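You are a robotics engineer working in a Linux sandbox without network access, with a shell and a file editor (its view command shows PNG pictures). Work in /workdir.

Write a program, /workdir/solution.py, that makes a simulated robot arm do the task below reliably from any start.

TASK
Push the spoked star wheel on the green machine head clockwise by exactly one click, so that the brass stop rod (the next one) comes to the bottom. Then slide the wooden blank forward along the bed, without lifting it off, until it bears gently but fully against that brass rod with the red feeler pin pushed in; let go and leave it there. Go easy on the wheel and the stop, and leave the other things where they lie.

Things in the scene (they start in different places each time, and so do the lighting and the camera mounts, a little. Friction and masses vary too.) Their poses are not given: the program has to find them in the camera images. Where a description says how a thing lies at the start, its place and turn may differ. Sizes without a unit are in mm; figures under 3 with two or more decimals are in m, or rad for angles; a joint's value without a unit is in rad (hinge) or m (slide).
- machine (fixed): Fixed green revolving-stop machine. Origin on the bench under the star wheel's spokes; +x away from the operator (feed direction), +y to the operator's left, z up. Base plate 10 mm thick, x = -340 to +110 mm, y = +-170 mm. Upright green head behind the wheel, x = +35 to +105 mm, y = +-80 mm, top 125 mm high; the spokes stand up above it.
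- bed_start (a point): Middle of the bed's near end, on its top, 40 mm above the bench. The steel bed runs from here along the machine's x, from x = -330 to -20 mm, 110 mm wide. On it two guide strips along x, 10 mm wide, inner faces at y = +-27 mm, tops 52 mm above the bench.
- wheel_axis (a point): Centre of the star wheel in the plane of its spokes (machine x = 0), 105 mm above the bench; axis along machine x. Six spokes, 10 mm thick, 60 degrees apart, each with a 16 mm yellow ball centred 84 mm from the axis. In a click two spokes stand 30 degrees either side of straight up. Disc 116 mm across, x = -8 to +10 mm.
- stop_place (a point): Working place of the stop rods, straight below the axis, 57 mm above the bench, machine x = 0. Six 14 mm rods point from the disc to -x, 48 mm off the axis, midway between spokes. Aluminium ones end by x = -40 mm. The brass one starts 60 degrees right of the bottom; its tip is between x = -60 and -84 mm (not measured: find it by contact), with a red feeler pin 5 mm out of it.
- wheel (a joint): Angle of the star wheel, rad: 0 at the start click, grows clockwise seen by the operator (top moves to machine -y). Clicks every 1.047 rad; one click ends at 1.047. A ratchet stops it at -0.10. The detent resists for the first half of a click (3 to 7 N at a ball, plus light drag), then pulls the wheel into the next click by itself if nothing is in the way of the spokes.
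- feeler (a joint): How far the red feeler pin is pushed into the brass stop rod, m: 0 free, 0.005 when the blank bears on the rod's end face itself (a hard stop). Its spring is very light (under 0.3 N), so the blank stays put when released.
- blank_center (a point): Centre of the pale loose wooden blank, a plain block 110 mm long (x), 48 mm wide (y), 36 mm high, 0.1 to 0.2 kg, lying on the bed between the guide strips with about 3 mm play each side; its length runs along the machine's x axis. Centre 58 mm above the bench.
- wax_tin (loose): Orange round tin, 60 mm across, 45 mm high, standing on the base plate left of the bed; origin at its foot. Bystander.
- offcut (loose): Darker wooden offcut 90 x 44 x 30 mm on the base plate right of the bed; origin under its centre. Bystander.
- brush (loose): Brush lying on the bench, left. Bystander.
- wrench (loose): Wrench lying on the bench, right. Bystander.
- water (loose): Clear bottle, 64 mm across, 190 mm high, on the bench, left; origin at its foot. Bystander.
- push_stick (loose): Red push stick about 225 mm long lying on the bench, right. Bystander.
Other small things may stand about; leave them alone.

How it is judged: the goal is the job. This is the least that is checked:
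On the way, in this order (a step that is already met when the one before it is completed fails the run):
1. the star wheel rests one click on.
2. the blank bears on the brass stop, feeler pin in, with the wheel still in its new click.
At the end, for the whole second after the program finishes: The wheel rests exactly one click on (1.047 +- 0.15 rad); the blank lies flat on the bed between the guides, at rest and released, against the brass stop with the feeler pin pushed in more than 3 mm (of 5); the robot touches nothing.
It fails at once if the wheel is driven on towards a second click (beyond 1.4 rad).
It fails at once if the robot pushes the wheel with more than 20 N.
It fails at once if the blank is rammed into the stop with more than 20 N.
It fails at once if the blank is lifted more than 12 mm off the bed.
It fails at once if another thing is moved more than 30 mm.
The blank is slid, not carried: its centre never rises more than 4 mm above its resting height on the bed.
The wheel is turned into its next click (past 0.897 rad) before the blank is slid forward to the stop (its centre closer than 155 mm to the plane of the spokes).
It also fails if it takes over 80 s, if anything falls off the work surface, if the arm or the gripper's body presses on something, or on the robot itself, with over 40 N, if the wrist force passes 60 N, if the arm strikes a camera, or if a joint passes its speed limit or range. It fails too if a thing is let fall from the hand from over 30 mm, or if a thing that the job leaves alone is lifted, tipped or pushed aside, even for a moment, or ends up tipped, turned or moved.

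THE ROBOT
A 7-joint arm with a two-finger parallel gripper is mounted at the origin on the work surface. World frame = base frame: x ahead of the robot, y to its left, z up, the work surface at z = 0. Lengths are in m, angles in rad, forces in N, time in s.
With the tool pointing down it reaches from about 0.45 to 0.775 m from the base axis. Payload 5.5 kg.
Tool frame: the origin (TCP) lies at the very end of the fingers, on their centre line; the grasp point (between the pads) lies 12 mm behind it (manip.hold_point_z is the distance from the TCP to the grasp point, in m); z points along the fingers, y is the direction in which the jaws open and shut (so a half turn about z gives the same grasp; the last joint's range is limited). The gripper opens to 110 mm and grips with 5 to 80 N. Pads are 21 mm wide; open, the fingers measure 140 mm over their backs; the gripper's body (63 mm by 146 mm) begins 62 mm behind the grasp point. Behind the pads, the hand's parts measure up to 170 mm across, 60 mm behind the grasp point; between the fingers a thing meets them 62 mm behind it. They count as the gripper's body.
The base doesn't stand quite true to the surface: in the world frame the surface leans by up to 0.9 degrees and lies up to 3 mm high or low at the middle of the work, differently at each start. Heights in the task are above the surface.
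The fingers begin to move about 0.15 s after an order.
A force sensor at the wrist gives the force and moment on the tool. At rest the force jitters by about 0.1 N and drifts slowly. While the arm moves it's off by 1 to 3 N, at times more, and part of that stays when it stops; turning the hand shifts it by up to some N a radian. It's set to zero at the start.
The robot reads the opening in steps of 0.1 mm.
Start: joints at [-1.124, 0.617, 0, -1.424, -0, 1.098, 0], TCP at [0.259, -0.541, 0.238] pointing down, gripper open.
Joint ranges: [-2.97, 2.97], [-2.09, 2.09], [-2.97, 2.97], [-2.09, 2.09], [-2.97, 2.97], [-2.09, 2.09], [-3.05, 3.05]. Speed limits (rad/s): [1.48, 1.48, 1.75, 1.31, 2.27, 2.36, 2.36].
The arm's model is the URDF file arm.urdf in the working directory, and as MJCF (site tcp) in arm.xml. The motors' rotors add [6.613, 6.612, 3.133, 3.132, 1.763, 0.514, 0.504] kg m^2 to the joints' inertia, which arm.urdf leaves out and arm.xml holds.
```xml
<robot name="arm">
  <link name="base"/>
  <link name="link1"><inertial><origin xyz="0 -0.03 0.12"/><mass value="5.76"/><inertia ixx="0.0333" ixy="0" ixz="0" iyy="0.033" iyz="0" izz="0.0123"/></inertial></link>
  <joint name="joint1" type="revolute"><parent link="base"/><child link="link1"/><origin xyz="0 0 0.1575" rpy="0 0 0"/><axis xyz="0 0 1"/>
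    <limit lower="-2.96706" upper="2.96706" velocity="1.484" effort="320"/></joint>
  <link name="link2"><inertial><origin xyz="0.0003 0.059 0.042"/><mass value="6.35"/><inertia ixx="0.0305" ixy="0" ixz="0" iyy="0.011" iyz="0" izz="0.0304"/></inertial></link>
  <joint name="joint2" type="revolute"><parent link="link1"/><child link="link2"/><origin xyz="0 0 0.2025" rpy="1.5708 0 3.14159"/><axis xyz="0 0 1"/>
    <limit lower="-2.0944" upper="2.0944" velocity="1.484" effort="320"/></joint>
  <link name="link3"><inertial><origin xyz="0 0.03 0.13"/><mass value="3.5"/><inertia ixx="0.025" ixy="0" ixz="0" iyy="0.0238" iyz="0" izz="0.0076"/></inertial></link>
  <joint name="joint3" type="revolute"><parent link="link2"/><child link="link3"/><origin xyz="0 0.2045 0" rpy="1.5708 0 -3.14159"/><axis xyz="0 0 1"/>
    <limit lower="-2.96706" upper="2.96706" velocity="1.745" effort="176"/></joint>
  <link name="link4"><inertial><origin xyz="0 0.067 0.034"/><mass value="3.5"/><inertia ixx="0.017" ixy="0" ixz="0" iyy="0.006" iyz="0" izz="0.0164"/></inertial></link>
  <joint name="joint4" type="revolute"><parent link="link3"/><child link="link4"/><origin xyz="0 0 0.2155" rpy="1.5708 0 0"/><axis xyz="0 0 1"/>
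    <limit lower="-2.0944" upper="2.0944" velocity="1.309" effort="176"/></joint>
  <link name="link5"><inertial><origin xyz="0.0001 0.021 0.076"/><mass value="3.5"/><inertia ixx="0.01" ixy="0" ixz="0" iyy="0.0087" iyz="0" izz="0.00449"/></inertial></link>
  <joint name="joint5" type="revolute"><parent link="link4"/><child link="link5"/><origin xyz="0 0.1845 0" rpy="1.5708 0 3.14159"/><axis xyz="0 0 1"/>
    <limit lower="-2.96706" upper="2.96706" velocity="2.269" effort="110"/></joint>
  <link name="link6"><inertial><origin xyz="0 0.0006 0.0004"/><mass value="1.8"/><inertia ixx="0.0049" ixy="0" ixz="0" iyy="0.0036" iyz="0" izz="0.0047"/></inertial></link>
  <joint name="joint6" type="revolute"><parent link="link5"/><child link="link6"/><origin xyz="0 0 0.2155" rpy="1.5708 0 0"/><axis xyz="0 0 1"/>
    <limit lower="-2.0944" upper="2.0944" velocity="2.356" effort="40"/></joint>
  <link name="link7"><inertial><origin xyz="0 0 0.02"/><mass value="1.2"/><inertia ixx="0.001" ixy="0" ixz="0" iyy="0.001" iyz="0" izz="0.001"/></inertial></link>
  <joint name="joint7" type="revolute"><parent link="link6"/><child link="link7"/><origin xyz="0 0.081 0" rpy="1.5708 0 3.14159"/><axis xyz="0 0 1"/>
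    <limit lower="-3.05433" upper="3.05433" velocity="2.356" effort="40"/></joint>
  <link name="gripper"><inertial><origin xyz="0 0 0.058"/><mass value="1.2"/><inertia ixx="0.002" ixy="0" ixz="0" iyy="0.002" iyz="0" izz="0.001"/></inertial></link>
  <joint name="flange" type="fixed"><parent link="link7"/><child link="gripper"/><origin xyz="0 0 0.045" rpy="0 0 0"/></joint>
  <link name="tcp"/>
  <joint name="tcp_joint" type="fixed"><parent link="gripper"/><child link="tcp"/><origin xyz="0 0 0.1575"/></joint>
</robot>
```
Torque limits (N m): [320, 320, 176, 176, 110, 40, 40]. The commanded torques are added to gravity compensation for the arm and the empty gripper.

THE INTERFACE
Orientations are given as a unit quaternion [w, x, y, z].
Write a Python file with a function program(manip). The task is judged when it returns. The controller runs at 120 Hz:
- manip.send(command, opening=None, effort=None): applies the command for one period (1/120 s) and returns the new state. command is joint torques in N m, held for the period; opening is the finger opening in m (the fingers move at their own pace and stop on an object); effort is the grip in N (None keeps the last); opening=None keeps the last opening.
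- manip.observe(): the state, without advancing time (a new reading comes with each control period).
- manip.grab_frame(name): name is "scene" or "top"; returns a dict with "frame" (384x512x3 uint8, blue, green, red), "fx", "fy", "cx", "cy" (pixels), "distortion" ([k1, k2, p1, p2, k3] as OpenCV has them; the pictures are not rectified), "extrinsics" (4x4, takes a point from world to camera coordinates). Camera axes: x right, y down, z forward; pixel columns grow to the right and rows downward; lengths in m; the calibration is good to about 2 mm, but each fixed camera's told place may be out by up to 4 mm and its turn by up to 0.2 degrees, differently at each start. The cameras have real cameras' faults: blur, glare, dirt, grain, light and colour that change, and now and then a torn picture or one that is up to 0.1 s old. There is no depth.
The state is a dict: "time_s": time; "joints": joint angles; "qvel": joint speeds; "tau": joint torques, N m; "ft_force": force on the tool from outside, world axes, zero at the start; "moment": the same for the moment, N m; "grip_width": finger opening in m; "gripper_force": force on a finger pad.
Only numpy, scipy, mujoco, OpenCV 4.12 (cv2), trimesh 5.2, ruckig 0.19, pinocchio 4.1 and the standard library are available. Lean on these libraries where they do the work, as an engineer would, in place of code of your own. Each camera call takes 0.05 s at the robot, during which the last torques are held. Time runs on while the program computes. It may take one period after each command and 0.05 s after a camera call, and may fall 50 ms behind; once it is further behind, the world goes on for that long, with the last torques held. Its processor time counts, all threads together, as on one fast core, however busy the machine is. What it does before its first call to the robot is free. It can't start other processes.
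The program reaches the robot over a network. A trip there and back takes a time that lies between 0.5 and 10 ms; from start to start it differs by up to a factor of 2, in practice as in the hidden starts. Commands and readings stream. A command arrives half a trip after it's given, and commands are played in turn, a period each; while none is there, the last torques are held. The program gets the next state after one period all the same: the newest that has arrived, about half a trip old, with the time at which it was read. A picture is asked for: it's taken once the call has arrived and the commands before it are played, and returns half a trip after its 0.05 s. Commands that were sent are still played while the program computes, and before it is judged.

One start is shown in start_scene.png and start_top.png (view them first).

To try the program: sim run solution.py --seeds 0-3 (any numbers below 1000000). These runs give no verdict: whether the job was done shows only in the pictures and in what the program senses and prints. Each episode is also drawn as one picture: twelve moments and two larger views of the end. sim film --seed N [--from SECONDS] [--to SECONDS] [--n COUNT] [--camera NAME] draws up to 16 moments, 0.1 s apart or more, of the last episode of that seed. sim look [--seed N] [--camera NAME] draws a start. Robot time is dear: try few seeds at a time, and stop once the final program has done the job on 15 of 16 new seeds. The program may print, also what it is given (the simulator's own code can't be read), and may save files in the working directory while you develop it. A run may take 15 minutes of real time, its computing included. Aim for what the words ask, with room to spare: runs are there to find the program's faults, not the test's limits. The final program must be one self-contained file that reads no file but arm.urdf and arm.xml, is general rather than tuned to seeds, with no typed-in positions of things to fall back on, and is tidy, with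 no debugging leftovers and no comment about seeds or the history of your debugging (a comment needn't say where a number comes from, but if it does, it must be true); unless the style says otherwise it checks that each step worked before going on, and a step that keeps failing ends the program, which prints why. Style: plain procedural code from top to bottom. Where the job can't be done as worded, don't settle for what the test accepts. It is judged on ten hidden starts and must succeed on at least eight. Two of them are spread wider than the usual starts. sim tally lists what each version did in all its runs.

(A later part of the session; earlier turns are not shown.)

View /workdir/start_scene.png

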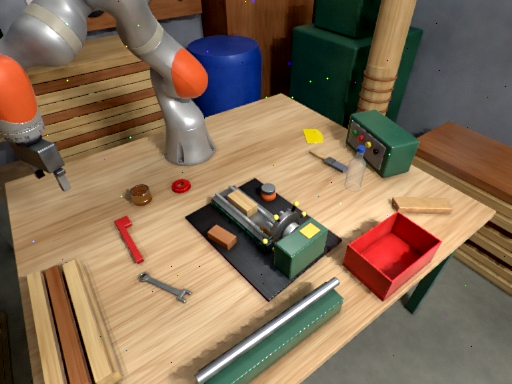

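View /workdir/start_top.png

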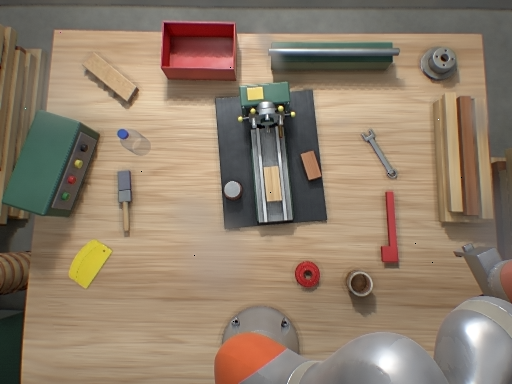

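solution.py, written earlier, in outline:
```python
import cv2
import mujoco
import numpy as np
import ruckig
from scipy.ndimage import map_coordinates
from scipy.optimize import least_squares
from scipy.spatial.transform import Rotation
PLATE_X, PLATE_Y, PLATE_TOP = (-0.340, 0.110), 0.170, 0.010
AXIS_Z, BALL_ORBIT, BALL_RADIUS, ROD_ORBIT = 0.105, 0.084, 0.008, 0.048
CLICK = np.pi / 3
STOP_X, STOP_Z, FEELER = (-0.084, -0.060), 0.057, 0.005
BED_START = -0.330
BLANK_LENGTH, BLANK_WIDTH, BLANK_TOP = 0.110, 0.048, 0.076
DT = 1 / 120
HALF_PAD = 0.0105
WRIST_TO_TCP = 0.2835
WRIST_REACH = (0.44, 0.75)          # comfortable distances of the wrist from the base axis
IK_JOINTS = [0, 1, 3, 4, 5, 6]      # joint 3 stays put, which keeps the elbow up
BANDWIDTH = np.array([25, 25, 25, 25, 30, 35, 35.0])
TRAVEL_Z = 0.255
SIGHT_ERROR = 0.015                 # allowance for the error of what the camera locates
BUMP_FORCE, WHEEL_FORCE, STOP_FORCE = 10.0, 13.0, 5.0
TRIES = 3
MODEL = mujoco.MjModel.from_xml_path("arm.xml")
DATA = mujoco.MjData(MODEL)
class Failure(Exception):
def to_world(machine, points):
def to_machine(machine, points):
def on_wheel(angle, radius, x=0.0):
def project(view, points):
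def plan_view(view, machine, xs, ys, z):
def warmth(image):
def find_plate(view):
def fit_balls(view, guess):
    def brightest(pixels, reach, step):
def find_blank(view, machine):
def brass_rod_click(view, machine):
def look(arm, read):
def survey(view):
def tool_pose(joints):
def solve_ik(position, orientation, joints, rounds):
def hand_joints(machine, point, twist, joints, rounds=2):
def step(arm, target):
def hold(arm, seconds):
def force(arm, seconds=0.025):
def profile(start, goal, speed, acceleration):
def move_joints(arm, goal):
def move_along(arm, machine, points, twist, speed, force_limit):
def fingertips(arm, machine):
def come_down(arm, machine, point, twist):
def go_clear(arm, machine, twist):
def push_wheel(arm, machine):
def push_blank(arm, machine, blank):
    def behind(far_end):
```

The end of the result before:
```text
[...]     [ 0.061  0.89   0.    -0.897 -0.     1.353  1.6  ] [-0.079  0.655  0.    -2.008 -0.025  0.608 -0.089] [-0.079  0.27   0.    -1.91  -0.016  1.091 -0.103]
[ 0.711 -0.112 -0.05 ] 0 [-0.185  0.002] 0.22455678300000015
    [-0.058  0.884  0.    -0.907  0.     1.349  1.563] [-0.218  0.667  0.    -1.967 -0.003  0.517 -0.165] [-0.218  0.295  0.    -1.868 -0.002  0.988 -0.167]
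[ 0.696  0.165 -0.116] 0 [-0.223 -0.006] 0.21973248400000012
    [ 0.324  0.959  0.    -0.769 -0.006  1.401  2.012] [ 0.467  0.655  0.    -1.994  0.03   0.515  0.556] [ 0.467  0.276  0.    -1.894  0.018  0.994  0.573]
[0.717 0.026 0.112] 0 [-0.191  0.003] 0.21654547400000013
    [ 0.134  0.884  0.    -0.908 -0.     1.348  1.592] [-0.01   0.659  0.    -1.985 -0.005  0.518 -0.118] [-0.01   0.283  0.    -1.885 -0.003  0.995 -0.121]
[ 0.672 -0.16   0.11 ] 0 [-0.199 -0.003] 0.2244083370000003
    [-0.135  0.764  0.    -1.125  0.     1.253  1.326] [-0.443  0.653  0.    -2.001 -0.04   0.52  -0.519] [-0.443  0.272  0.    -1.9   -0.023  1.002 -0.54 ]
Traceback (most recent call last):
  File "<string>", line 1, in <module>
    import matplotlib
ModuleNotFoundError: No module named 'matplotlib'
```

```bash
cd /workdir; cat > plot.py <<'E'
import pickle,sys,glob
from solution import *
def load(f):
    log,frames=pickle.load(open(f,'rb'))
    v=dict(frames[0],frame=np.median([x['frame'] for x in frames[:5]],axis=0).astype(np.float32))
    m=survey(v)[0]
    t=np.array([l[0]['time_s'] for l in log]);R=Rotation.from_euler('z',m[2]).as_matrix()
    F=np.array([l[0]['ft_force'] for l in log])@R
    P=to_machine(m,np.array([tool_pose(l[0]['joints'])[0] for l in log]));T=to_machine(m,np.array([tool_pose(l[2])[0] for l in log]))
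    return t,F,P,T,np.array([l[1] for l in log]),frames,m
def panel(t,Y,name,lim=None,W=1500,H=260):
    im=np.full((H,W,3),255,np.uint8);lo,hi=lim or (Y.min(),Y.max())
    X=(t-t[0])/(t[-1]-t[0])*(W-1)
    for s in np.arange(np.ceil(t[0]),t[-1],1):
        x=int(np.interp(s,t,X));cv2.line(im,(x,0),(x,H),(225,225,225));cv2.putText(im,'%d'%s,(x,H-3),0,.35,(0,0,0))
    for y in np.linspace(lo,hi,9):
        p=int((hi-y)/(hi-lo)*(H-1));cv2.line(im,(0,p),(W,p),(225,225,225));cv2.putText(im,'%.1f'%y,(0,p+10),0,.35,(0,0,0))
    for k,c in zip(range(Y.shape[1]),[(0,0,255),(0,160,0),(255,0,0),(0,0,0),(200,0,200),(0,200,200),(200,200,0)]):
        cv2.polylines(im,[np.c_[X,np.clip((hi-Y[:,k])/(hi-lo)*(H-1),0,H-1)].astype(np.int32)],False,c)
    cv2.putText(im,name,(60,15),0,.5,(0,0,0));return im
if __name__=='__main__':
    f=sys.argv[1] if len(sys.argv)>1 else sorted(glob.glob('data/r_*'))[-1]
    t,F,P,T,U,_,_=load(f)
    k=(t>float(sys.argv[2]))&(t<float(sys.argv[3])) if len(sys.argv)>2 else t>-1
    cv2.imwrite('p.png',np.vstack([panel(t[k],F[k],'F',(-12,12)),panel(t[k],P[k]*1e3,'P',(-320,320)),panel(t[k],(T-P)[k]*1e3,'err',(-4,4)),panel(t[k],U[k],'tau')]))
E
cat solution.py wrap.txt > dev.py; sim run dev.py --seeds 0; python plot.py; ls . pics
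```

View /workdir/p.png

```text
seed 0: ran (9.8 s, 0.3 s of it while the program computed)
  peaks (forces smoothed over 0.04 s; joint_speed as a share of its limit): {'wrist_N': 12.46, 'joint_speed': 0.34}
  printed:
    [ 0.71206345 -0.10202484 -0.19760125] 0 [-0.1945 -0.0025]
    Gave up: the wheel resists too hard
    data/r_1799217884905.pkl
seed 0 drawn, picture: /workdir/pics/film_11_0.png
1 run
.:
all_scene.png
all_top.png
arm.urdf
arm.xml
data
dev.py
grab.py
o.png
o2.png
p.png
pics
plot.py
solution.py
start_scene.png
start_top.png
t1.py
t2.py
view.py
vis.py
wrap.txt
zoom_scene.png
zoom_top.png

pics:
film_11_0.png
```

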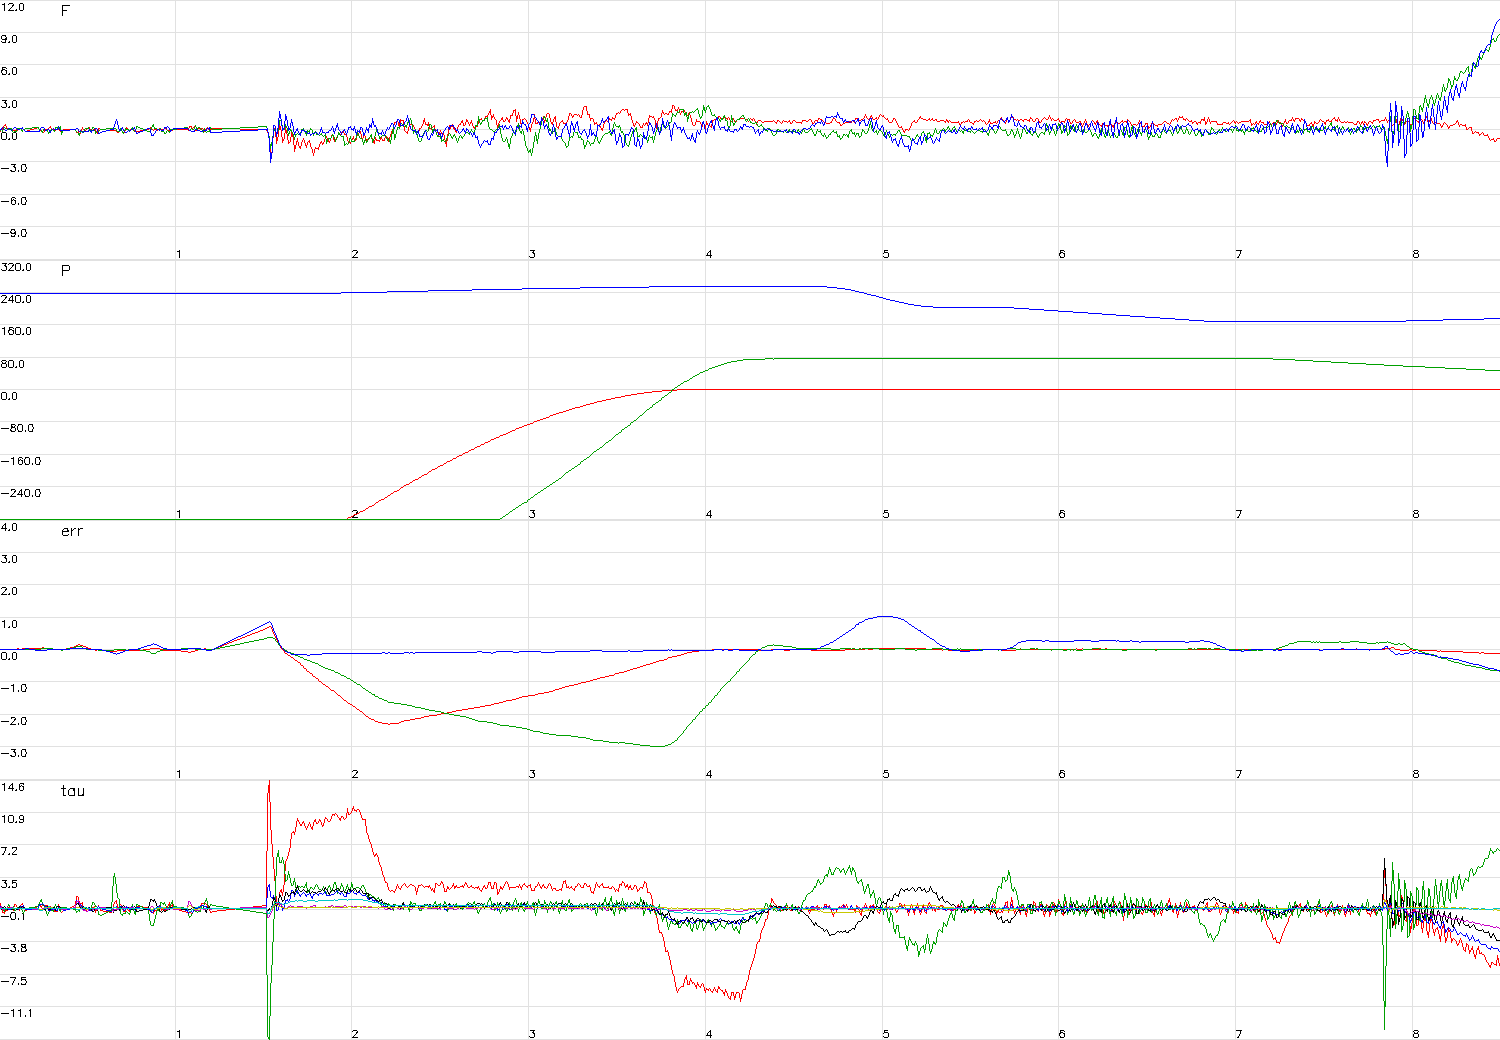

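View /workdir/pics/film_11_0.png

```bash
cd /workdir; sim film --seed 0 --from 7.5 --to 8.5 --n 4 --camera foo;  sim film --seed 0 --from 7.5 --to 8.5 --n 4
```

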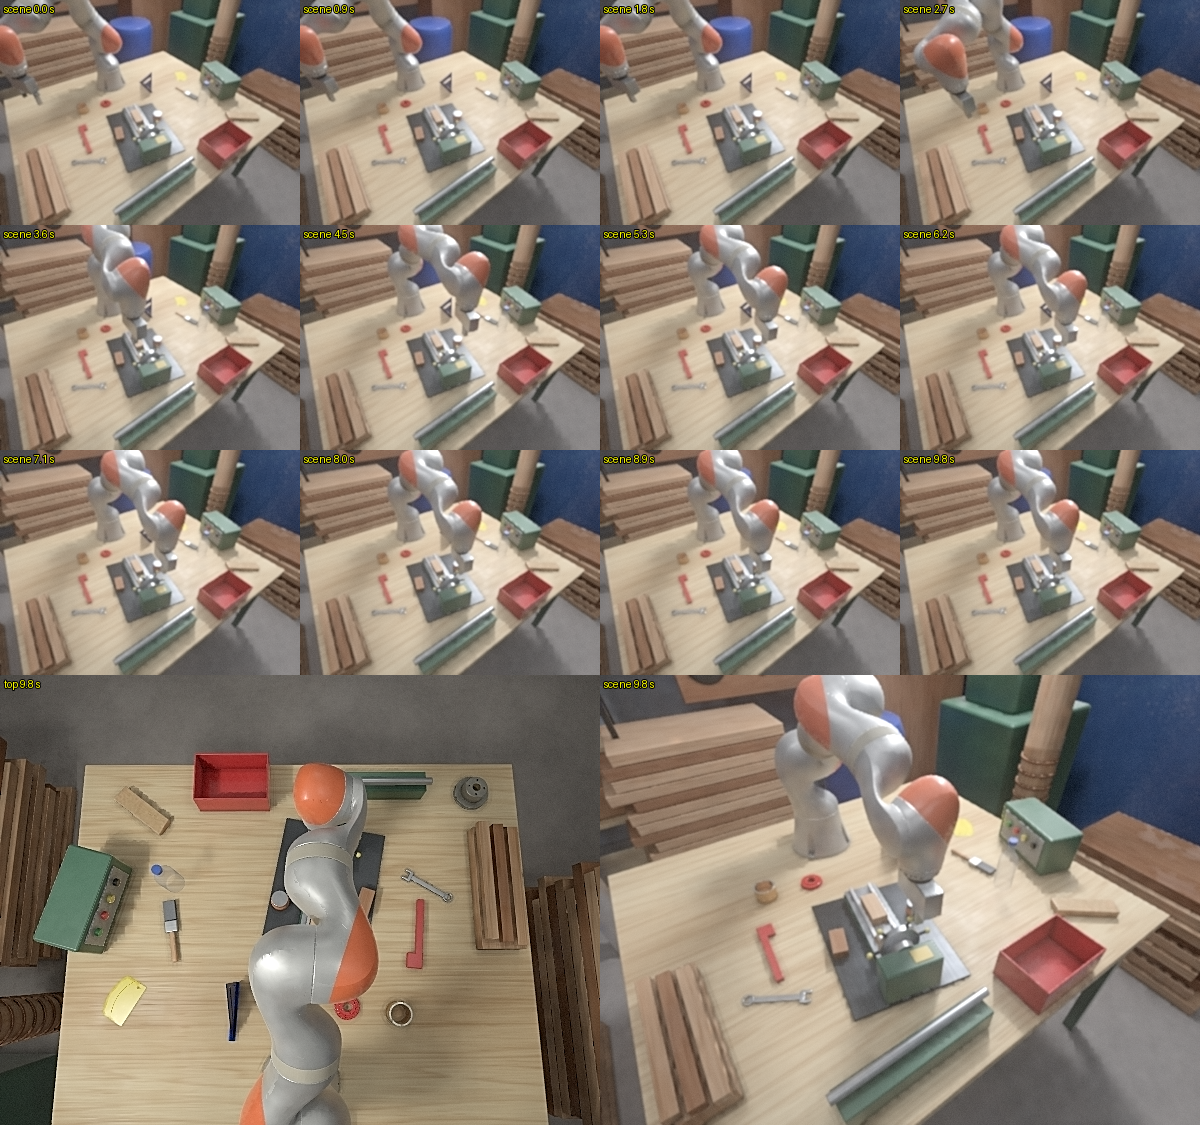

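```text
picture: /workdir/pics/part_0_0.png
refused: cameras: scene, top
```

```bash
cd /workdir; cat solution.py > probe.py; cat >> probe.py <<'E'

def program(manip):
    import pickle,time
    state = manip.observe()
    start = np.array(state["joints"])
    arm = {"manip": manip, "state": state, "park": start, "target": start, "speed": np.zeros(7),
           "integral": np.zeros(7), "forces": [state["ft_force"]]}
    m,c,b=look(arm,survey); print(m,b)
    fr=[manip.grab_frame('scene') for _ in range(3)]+[manip.grab_frame('top') for _ in range(3)]
    def touch(p0,p1,tw,name):
        come_down(arm,m,np.array(p0),tw)
        hit=move_along(arm,m,np.array(p1),tw,0.008,3.0)
        print(name,hit,(fingertips(arm,m)*1e3).round(1),force(arm).round(1))
        hold(arm,.1)
        move_along(arm,m,np.array(p0),tw,.05,np.inf)
        move_along(arm,m,[p0[0],p0[1],TRAVEL_Z],tw,.15,np.inf)
    touch([.06,-.04,.138],[.06,-.04,.11],0,'top125')
    touch([.065,-.108,.113],[.065,-.07,.113],np.pi/2,'side -90.5')
    touch([.133,-.03,.113],[.09,-.03,.113],0,'back 115.5')
    E=fr[0]['extrinsics'];cam=-E[:3,:3].T@E[:3,3]
    pics=[]
    for tw in (0,np.pi/2):
        R=Rotation.from_euler("ZYZ",[-.45,np.pi-.9,tw]).as_matrix()
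        move_joints(arm,solve_ik(np.array([.93,-.29,.50]),R,arm['target'],60))
        pics.append((manip.grab_frame('scene'),arm['state']['joints']))
    pickle.dump((fr,pics,m),open('data/p_%d.pkl'%(time.time()*1e3),'wb'))
E
sim run probe.py --seeds 0; python - <<'E'
import pickle,glob
from solution import *
fr,pics,m=pickle.load(open(sorted(glob.glob('data/p_*'))[-1],'rb'))
o=[]
for f,q in pics:
    p,R=tool_pose(q);u=project(f,p[None])[0].astype(int);print(u)
    im=cv2.resize(f['frame'],None,fx=6,fy=6,interpolation=cv2.INTER_CUBIC)
    for z in (0,-.02,-.04,-.06):
      c=np.array([[.0105,.015,z],[-.0105,.015,z],[-.0105,-.015,z],[.0105,-.015,z]])@R.T+p
      cv2.polylines(im,[((project(f,c)+.5)*6).astype(np.int32)],True,(0,255,0))
    o.append(im[(u[1]-90)*6:(u[1]+30)*6,(u[0]-70)*6:(u[0]+50)*6])
cv2.imwrite('o.png',np.hstack(o))
E
```

View /workdir/o.png

```text
seed 0: stopped at 28.77 s: the force at the wrist passed 60 N (28.77 s, 0.28 s of it while the program computed)
  peaks (forces smoothed over 0.04 s; joint_speed as a share of its limit): {'wrist_N': 62.67, 'joint_speed': 0.66}
  printed:
    [ 0.71206345 -0.10202484 -0.19760125] [-0.1945 -0.0025]
    top125 True [ 60.  -40.  127.2] [-2.1  0.1  4.4]
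    side -90.5 True [ 65.  -93.1 113. ] [-0.6 -3.5  0.4]
    back 115.5 True [133.  -30.  113.1] [-2.3  0.1 -4.6]
seed 0 drawn, picture: /workdir/pics/film_12_0.png
1 run
Traceback (most recent call last):
  File "<stdin>", line 3, in <module>
IndexError: list index out of range
```

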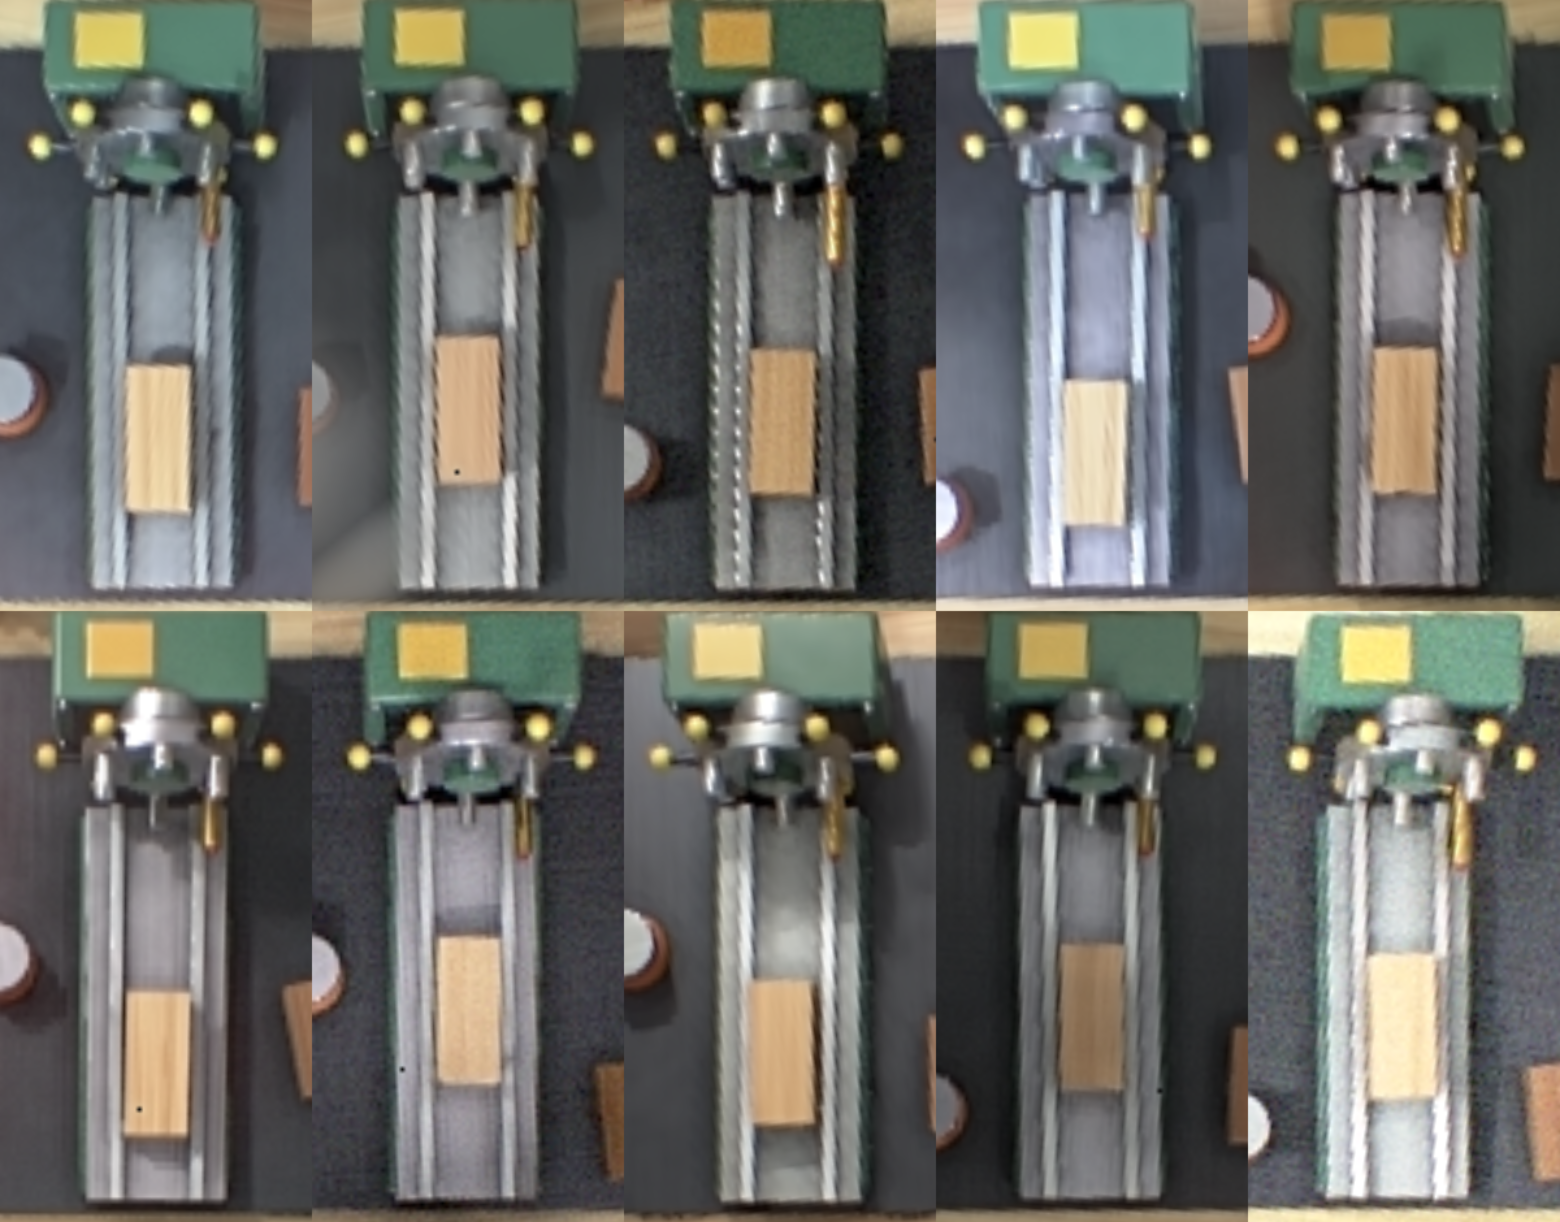

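```bash
cd /workdir; sim film --seed 0 --from 21 --to 28.7 --n 12
```

View /workdir/pics/film_12_0.png

```text
picture: /workdir/pics/part_1_0.png
```

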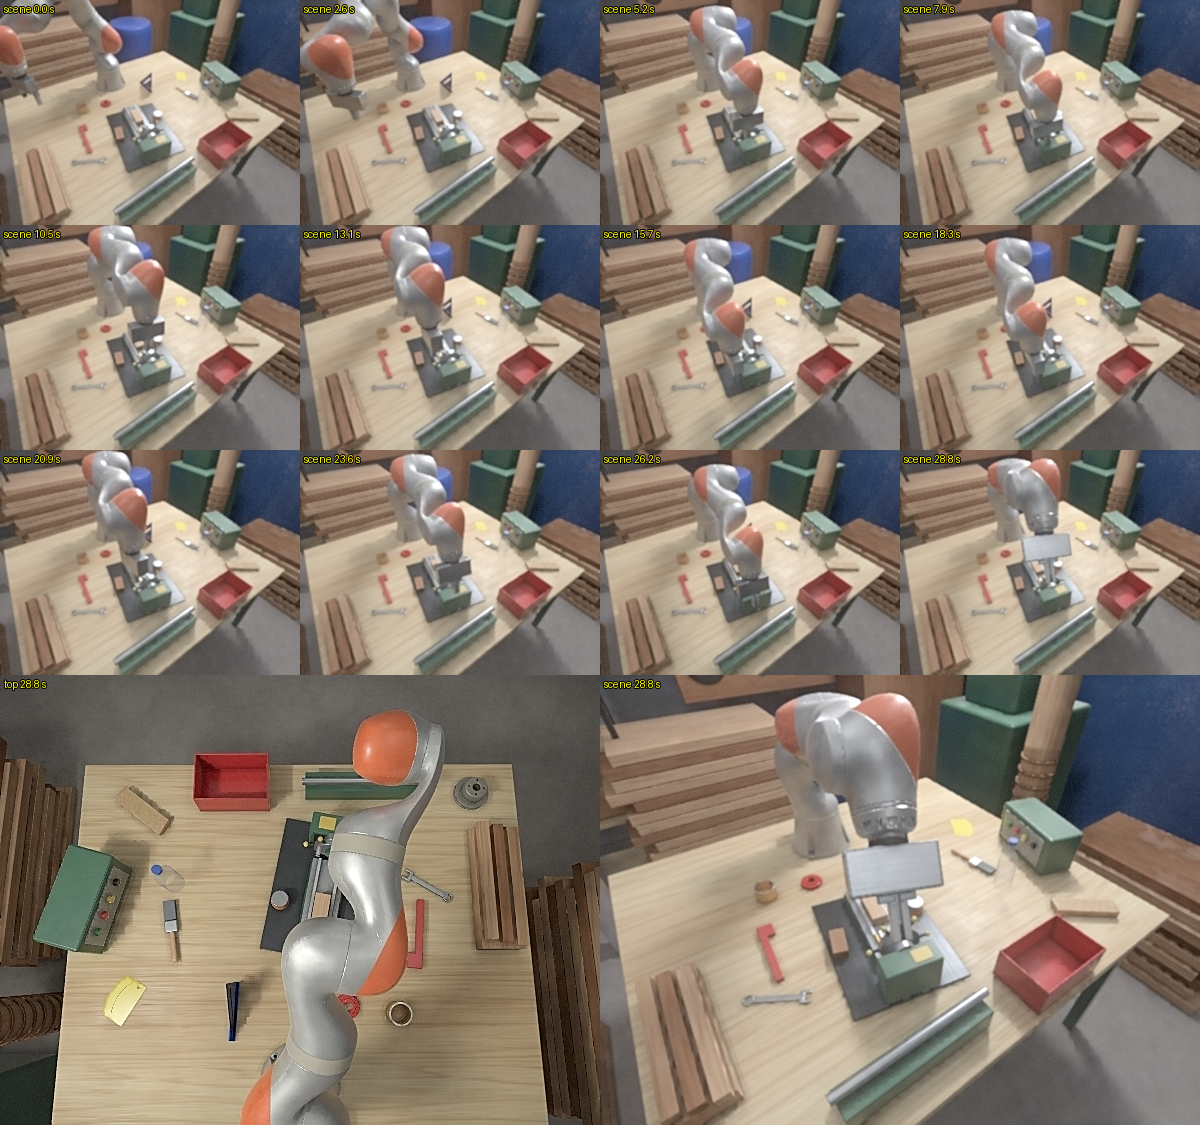

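```bash
cd /workdir; cat > t3.py <<'E'
from plot import *
np.set_printoptions(precision=3,suppress=True,linewidth=200)
log,fr=pickle.load(open(sorted(glob.glob('data/r_*'))[-1],'rb'))
t=np.array([l[0]['time_s'] for l in log]);k=np.where(t>7.8)[0][:45]
for i in k:
    s=log[i][0];p=log[i-1][0]
    print('%.4f'%t[i],'u',log[i][1][[1,3,5]],'tau',s['tau'][[1,3,5]],'v',s['qvel'][[1,3,5]]*1e3,'dq',(s['joints']-p['joints'])[[1,3,5]]*120e3,'F',s['ft_force'][2].round(1))
DATA.qpos[:]=log[k[0]][0]['joints'];mujoco.mj_forward(MODEL,DATA);M=np.zeros((7,7));mujoco.mj_fullM(MODEL,M,DATA.qM) if hasattr(DATA,'qM') else mujoco.mj_fullM(MODEL,DATA,M);print(M)
E
python t3.py
```

```text
7.8083 u [-0.101 -0.063  0.022] tau [-77.613  26.182  -0.005] v [-10.38  -16.53   -7.214] dq [ -8.137 -17.263  -7.103] F -0.3
7.8167 u [ 0.563 -0.22  -0.001] tau [-77.345  26.046   0.003] v [ -7.678 -16.895  -8.281] dq [ -8.863 -16.997  -8.096] F -0.4
7.8250 u [-0.69   0.024  0.034] tau [-76.644  25.846  -0.011] v [ -7.492 -18.133  -6.631] dq [ -8.602 -17.201  -7.309] F -0.2
7.8333 u [-0.877  0.267 -0.025] tau [-77.318  25.952   0.021] v [ -8.814 -17.343  -6.83 ] dq [ -8.051 -17.482  -7.345] F 0.5
7.8417 u [-13.753   5.652   0.99 ] tau [-77.699  26.231  -0.032] v [-11.057 -15.907  -7.847] dq [ -9.038 -19.011  -7.583] F 0.0
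7.8500 u [-8.665  3.618  0.939] tau [-88.107  30.689   0.728] v [-23.033  -5.244   7.278] dq [-10.911 -15.371   0.042] F -2.1
7.8583 u [-0.207  0.123  0.427] tau [-85.86   29.65    0.661] v [-24.009  -5.537  23.907] dq [-19.963  -5.862  18.369] F -3.4
7.8667 u [ 0.149  0.217 -0.126] tau [-78.011  26.393   0.281] v [-16.305 -10.085  31.71 ] dq [-27.556  -2.271  27.095] F -0.7
7.8750 u [-3.24   1.439 -0.473] tau [-75.122  25.548  -0.094] v [-23.495  -4.318  27.876] dq [-27.497  -1.648  30.301] F 2.4
7.8833 u [ 0.896 -0.2   -0.403] tau [-78.345  26.795  -0.374] v [-31.48    3.587  19.854] dq [-22.078  -3.507  24.053] F 1.2
7.8917 u [ 5.206 -2.197 -0.155] tau [-77.678  26.349  -0.345] v [-24.031  -0.341  14.378] dq [-22.542  -2.967  20.296] F -1.7
7.9000 u [ 2.015 -1.284 -0.062] tau [-73.772  24.523  -0.141] v [-15.199 -10.281  15.324] dq [-25.46   -1.164  12.928] F -0.2
7.9083 u [-2.289  0.84  -0.142] tau [-73.803  24.42   -0.031] v [-19.155  -7.874  11.809] dq [-24.097  -3.929  10.588] F 2.6
7.9167 u [-0.176  0.113  0.017] tau [-77.573  26.305  -0.114] v [-27.223   0.113   7.194] dq [-18.284  -6.903  10.86 ] F 1.3
7.9250 u [ 3.973 -1.809  0.228] tau [-78.342  26.558  -0.022] v [-22.85  -4.     8.4 ] dq [-18.062  -6.939   9.703] F -1.5
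7.9333 u [ 1.599 -0.783  0.191] tau [-74.909  24.902   0.15 ] v [-14.235 -11.911  13.486] dq [-22.815  -4.836  10.002] F -0.7
7.9417 u [-2.663  1.111  0.008] tau [-74.413  24.926   0.153] v [-15.554 -10.601  14.867] dq [-22.037  -6.706  13.389] F 2.2
7.9500 u [-1.825  0.788 -0.024] tau [-77.841  26.512  -0.003] v [-25.297  -2.42   14.246] dq [-17.206  -9.99   15.457] F 1.0
7.9583 u [ 3.207 -1.274  0.016] tau [-79.48   27.052  -0.026] v [-22.788  -4.74   12.496] dq [-15.98   -7.584  11.619] F -2.6
7.9667 u [ 1.865 -0.752  0.054] tau [-75.815  25.452   0.019] v [-12.967 -12.502  11.532] dq [-20.439  -5.821  11.961] F -2.2
7.9750 u [-3.288  1.316  0.064] tau [-74.57   25.091   0.053] v [-12.943 -11.174  10.31 ] dq [-20.656  -6.809  11.189] F 1.0
7.9833 u [-3.127  1.075  0.123] tau [-78.206  26.629   0.059] v [-23.111  -2.318   9.638] dq [-16.267  -9.125   9.348] F 1.0
7.9917 u [ 1.91  -1.052  0.219] tau [-80.229  27.188   0.081] v [-22.438  -3.617   9.747] dq [-15.519  -8.07   10.912] F -1.5
8.0000 u [ 1.283 -0.72   0.225] tau [-76.779  25.615   0.159] v [-15.145 -10.04   13.372] dq [-20.951  -4.726  10.699] F -1.3
8.0083 u [-2.366  0.835  0.092] tau [-75.114  25.132   0.186] v [-16.017  -9.239  14.095] dq [-22.186  -5.235  13.369] F 1.2
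8.0167 u [-1.611  0.531  0.068] tau [-77.445  26.24    0.092] v [-23.018  -2.432  13.638] dq [-18.787  -7.533  13.877] F 1.2
8.0250 u [ 2.366 -1.254  0.089] tau [-78.786  26.636   0.051] v [-22.96   -1.229  12.65 ] dq [-17.512  -6.999  14.459] F -1.2
8.0333 u [ 2.051 -1.3    0.136] tau [-76.151  25.357   0.075] v [-16.307  -8.951  12.549] dq [-20.098  -5.146  13.511] F -0.9
8.0417 u [-1.423  0.421  0.097] tau [-74.561  24.695   0.124] v [-15.868 -10.368  11.99 ] dq [-22.18   -4.705  11.614] F 1.4
8.0500 u [-1.504  0.61   0.12 ] tau [-76.713  25.903   0.097] v [-22.587  -4.31   12.153] dq [-18.014  -8.002  12.556] F 1.3
8.0583 u [ 1.916 -0.845  0.152] tau [-78.47   26.625   0.094] v [-24.758  -2.618  11.382] dq [-18.306  -6.176  12.13 ] F -0.7
8.0667 u [ 3.008 -1.298  0.193] tau [-76.44   25.655   0.122] v [-16.488  -7.507  12.547] dq [-20.523  -6.133  14.199] F -0.7
8.0750 u [-0.963  0.071  0.118] tau [-74.01   24.758   0.156] v [-13.983  -9.549  14.598] dq [-21.387  -5.053  11.159] F 1.2
8.0833 u [-1.55   0.284  0.012] tau [-76.278  25.599   0.113] v [-21.944  -2.04   12.794] dq [-18.375  -5.649  15.548] F 2.0
8.0917 u [ 2.253 -1.404  0.117] tau [-78.223  26.28    0.011] v [-22.185  -2.967  11.377] dq [-15.599  -6.206  12.363] F 0.4
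8.1000 u [ 2.154 -1.269  0.16 ] tau [-76.041  25.179   0.093] v [-16.237  -8.527  12.298] dq [-20.629  -5.848  12.215] F 0.1
8.1083 u [-0.782  0.038  0.102] tau [-74.655  24.793   0.134] v [-15.32   -9.903  11.518] dq [-21.963  -5.668  11.552] F 1.7
8.1167 u [-1.063  0.263  0.127] tau [-76.239  25.616   0.1  ] v [-20.577  -4.549  11.939] dq [-17.73   -7.056  13.002] F 2.3
8.1250 u [ 1.674 -1.001  0.14 ] tau [-77.739  26.221   0.104] v [-23.745  -2.384  11.165] dq [-18.583  -7.507  11.63 ] F 0.8
8.1333 u [ 3.291 -1.585  0.183] tau [-76.263  25.425   0.108] v [-18.041  -8.132  14.264] dq [-20.002  -4.837  13.422] F -0.0
8.1417 u [ 0.905 -0.493  0.01 ] tau [-73.83   24.561   0.146] v [-16.407  -9.051  15.295] dq [-21.883  -4.153  13.522] F 2.0
8.1500 u [ 0.138 -0.215 -0.024] tau [-74.866  25.172   0.008] v [-21.262  -6.087  12.529] dq [-19.91   -7.364  14.175] F 2.6
8.1583 u [ 2.637 -1.062  0.073] tau [-76.505  25.741  -0.014] v [-21.933  -2.633  10.455] dq [-16.723  -6.932  10.948] F 1.4
8.1667 u [ 3.141 -1.71   0.16 ] tau [-75.334  25.307   0.05 ] v [-16.998  -7.207  10.956] dq [-18.932  -5.532  11.516] F 0.9
8.1750 u [ 0.686 -0.65   0.121] tau [-73.964  24.471   0.121] v [-15.576  -8.663  10.966] dq [-19.595  -5.003  11.277] F 2.3
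Traceback (most recent call last):
  File "/workdir/t3.py", line 8, in <module>
    DATA.qpos[:]=log[k[0]][0]['joints'];mujoco.mj_forward(MODEL,DATA);M=np.zeros((7,7));mujoco.mj_fullM(MODEL,M,DATA.qM) if hasattr(DATA,'qM') else mujoco.mj_fullM(MODEL,DATA,M);print(M)
                                                                                        ~~~~~~~~~~~~~~~^^^^^^^^^^^^^^^^^
TypeError: mj_fullM(): incompatible function arguments. The following argument types are supported:
    1. (m: mujoco._structs.MjModel, d: mujoco._structs.MjData, dst: typing.Annotated[numpy.typing.NDArray[numpy.float64], "[m, n]", "flags.writeable", "flags.c_contiguous"]) -> None

Invoked with: <mujoco._structs.MjModel object at 0x7f5c12b12070>, array([[0., 0., 0., 0., 0., 0., 0.],
       [0., 0., 0., 0., 0., 0., 0.],
       [0., 0., 0., 0., 0., 0., 0.],
       [0., 0., 0., 0., 0., 0., 0.],
       [0., 0., 0., 0., 0., 0., 0.],
       [0., 0., 0., 0., 0., 0., 0.],
       [0., 0., 0., 0., 0., 0., 0.]]), array([11.047, 11.394,  0.007,  4.005,  0.061,  1.742,  4.238, -0.016, -1.724,  0.009,  1.82 , -0.019,  0.154,  0.037,  0.228,  0.575, -0.   , -0.109, -0.   ,  0.03 , -0.   ,  0.506, -0.   ,  0.001,
        0.   , -0.001, -0.   , -0.002])
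```

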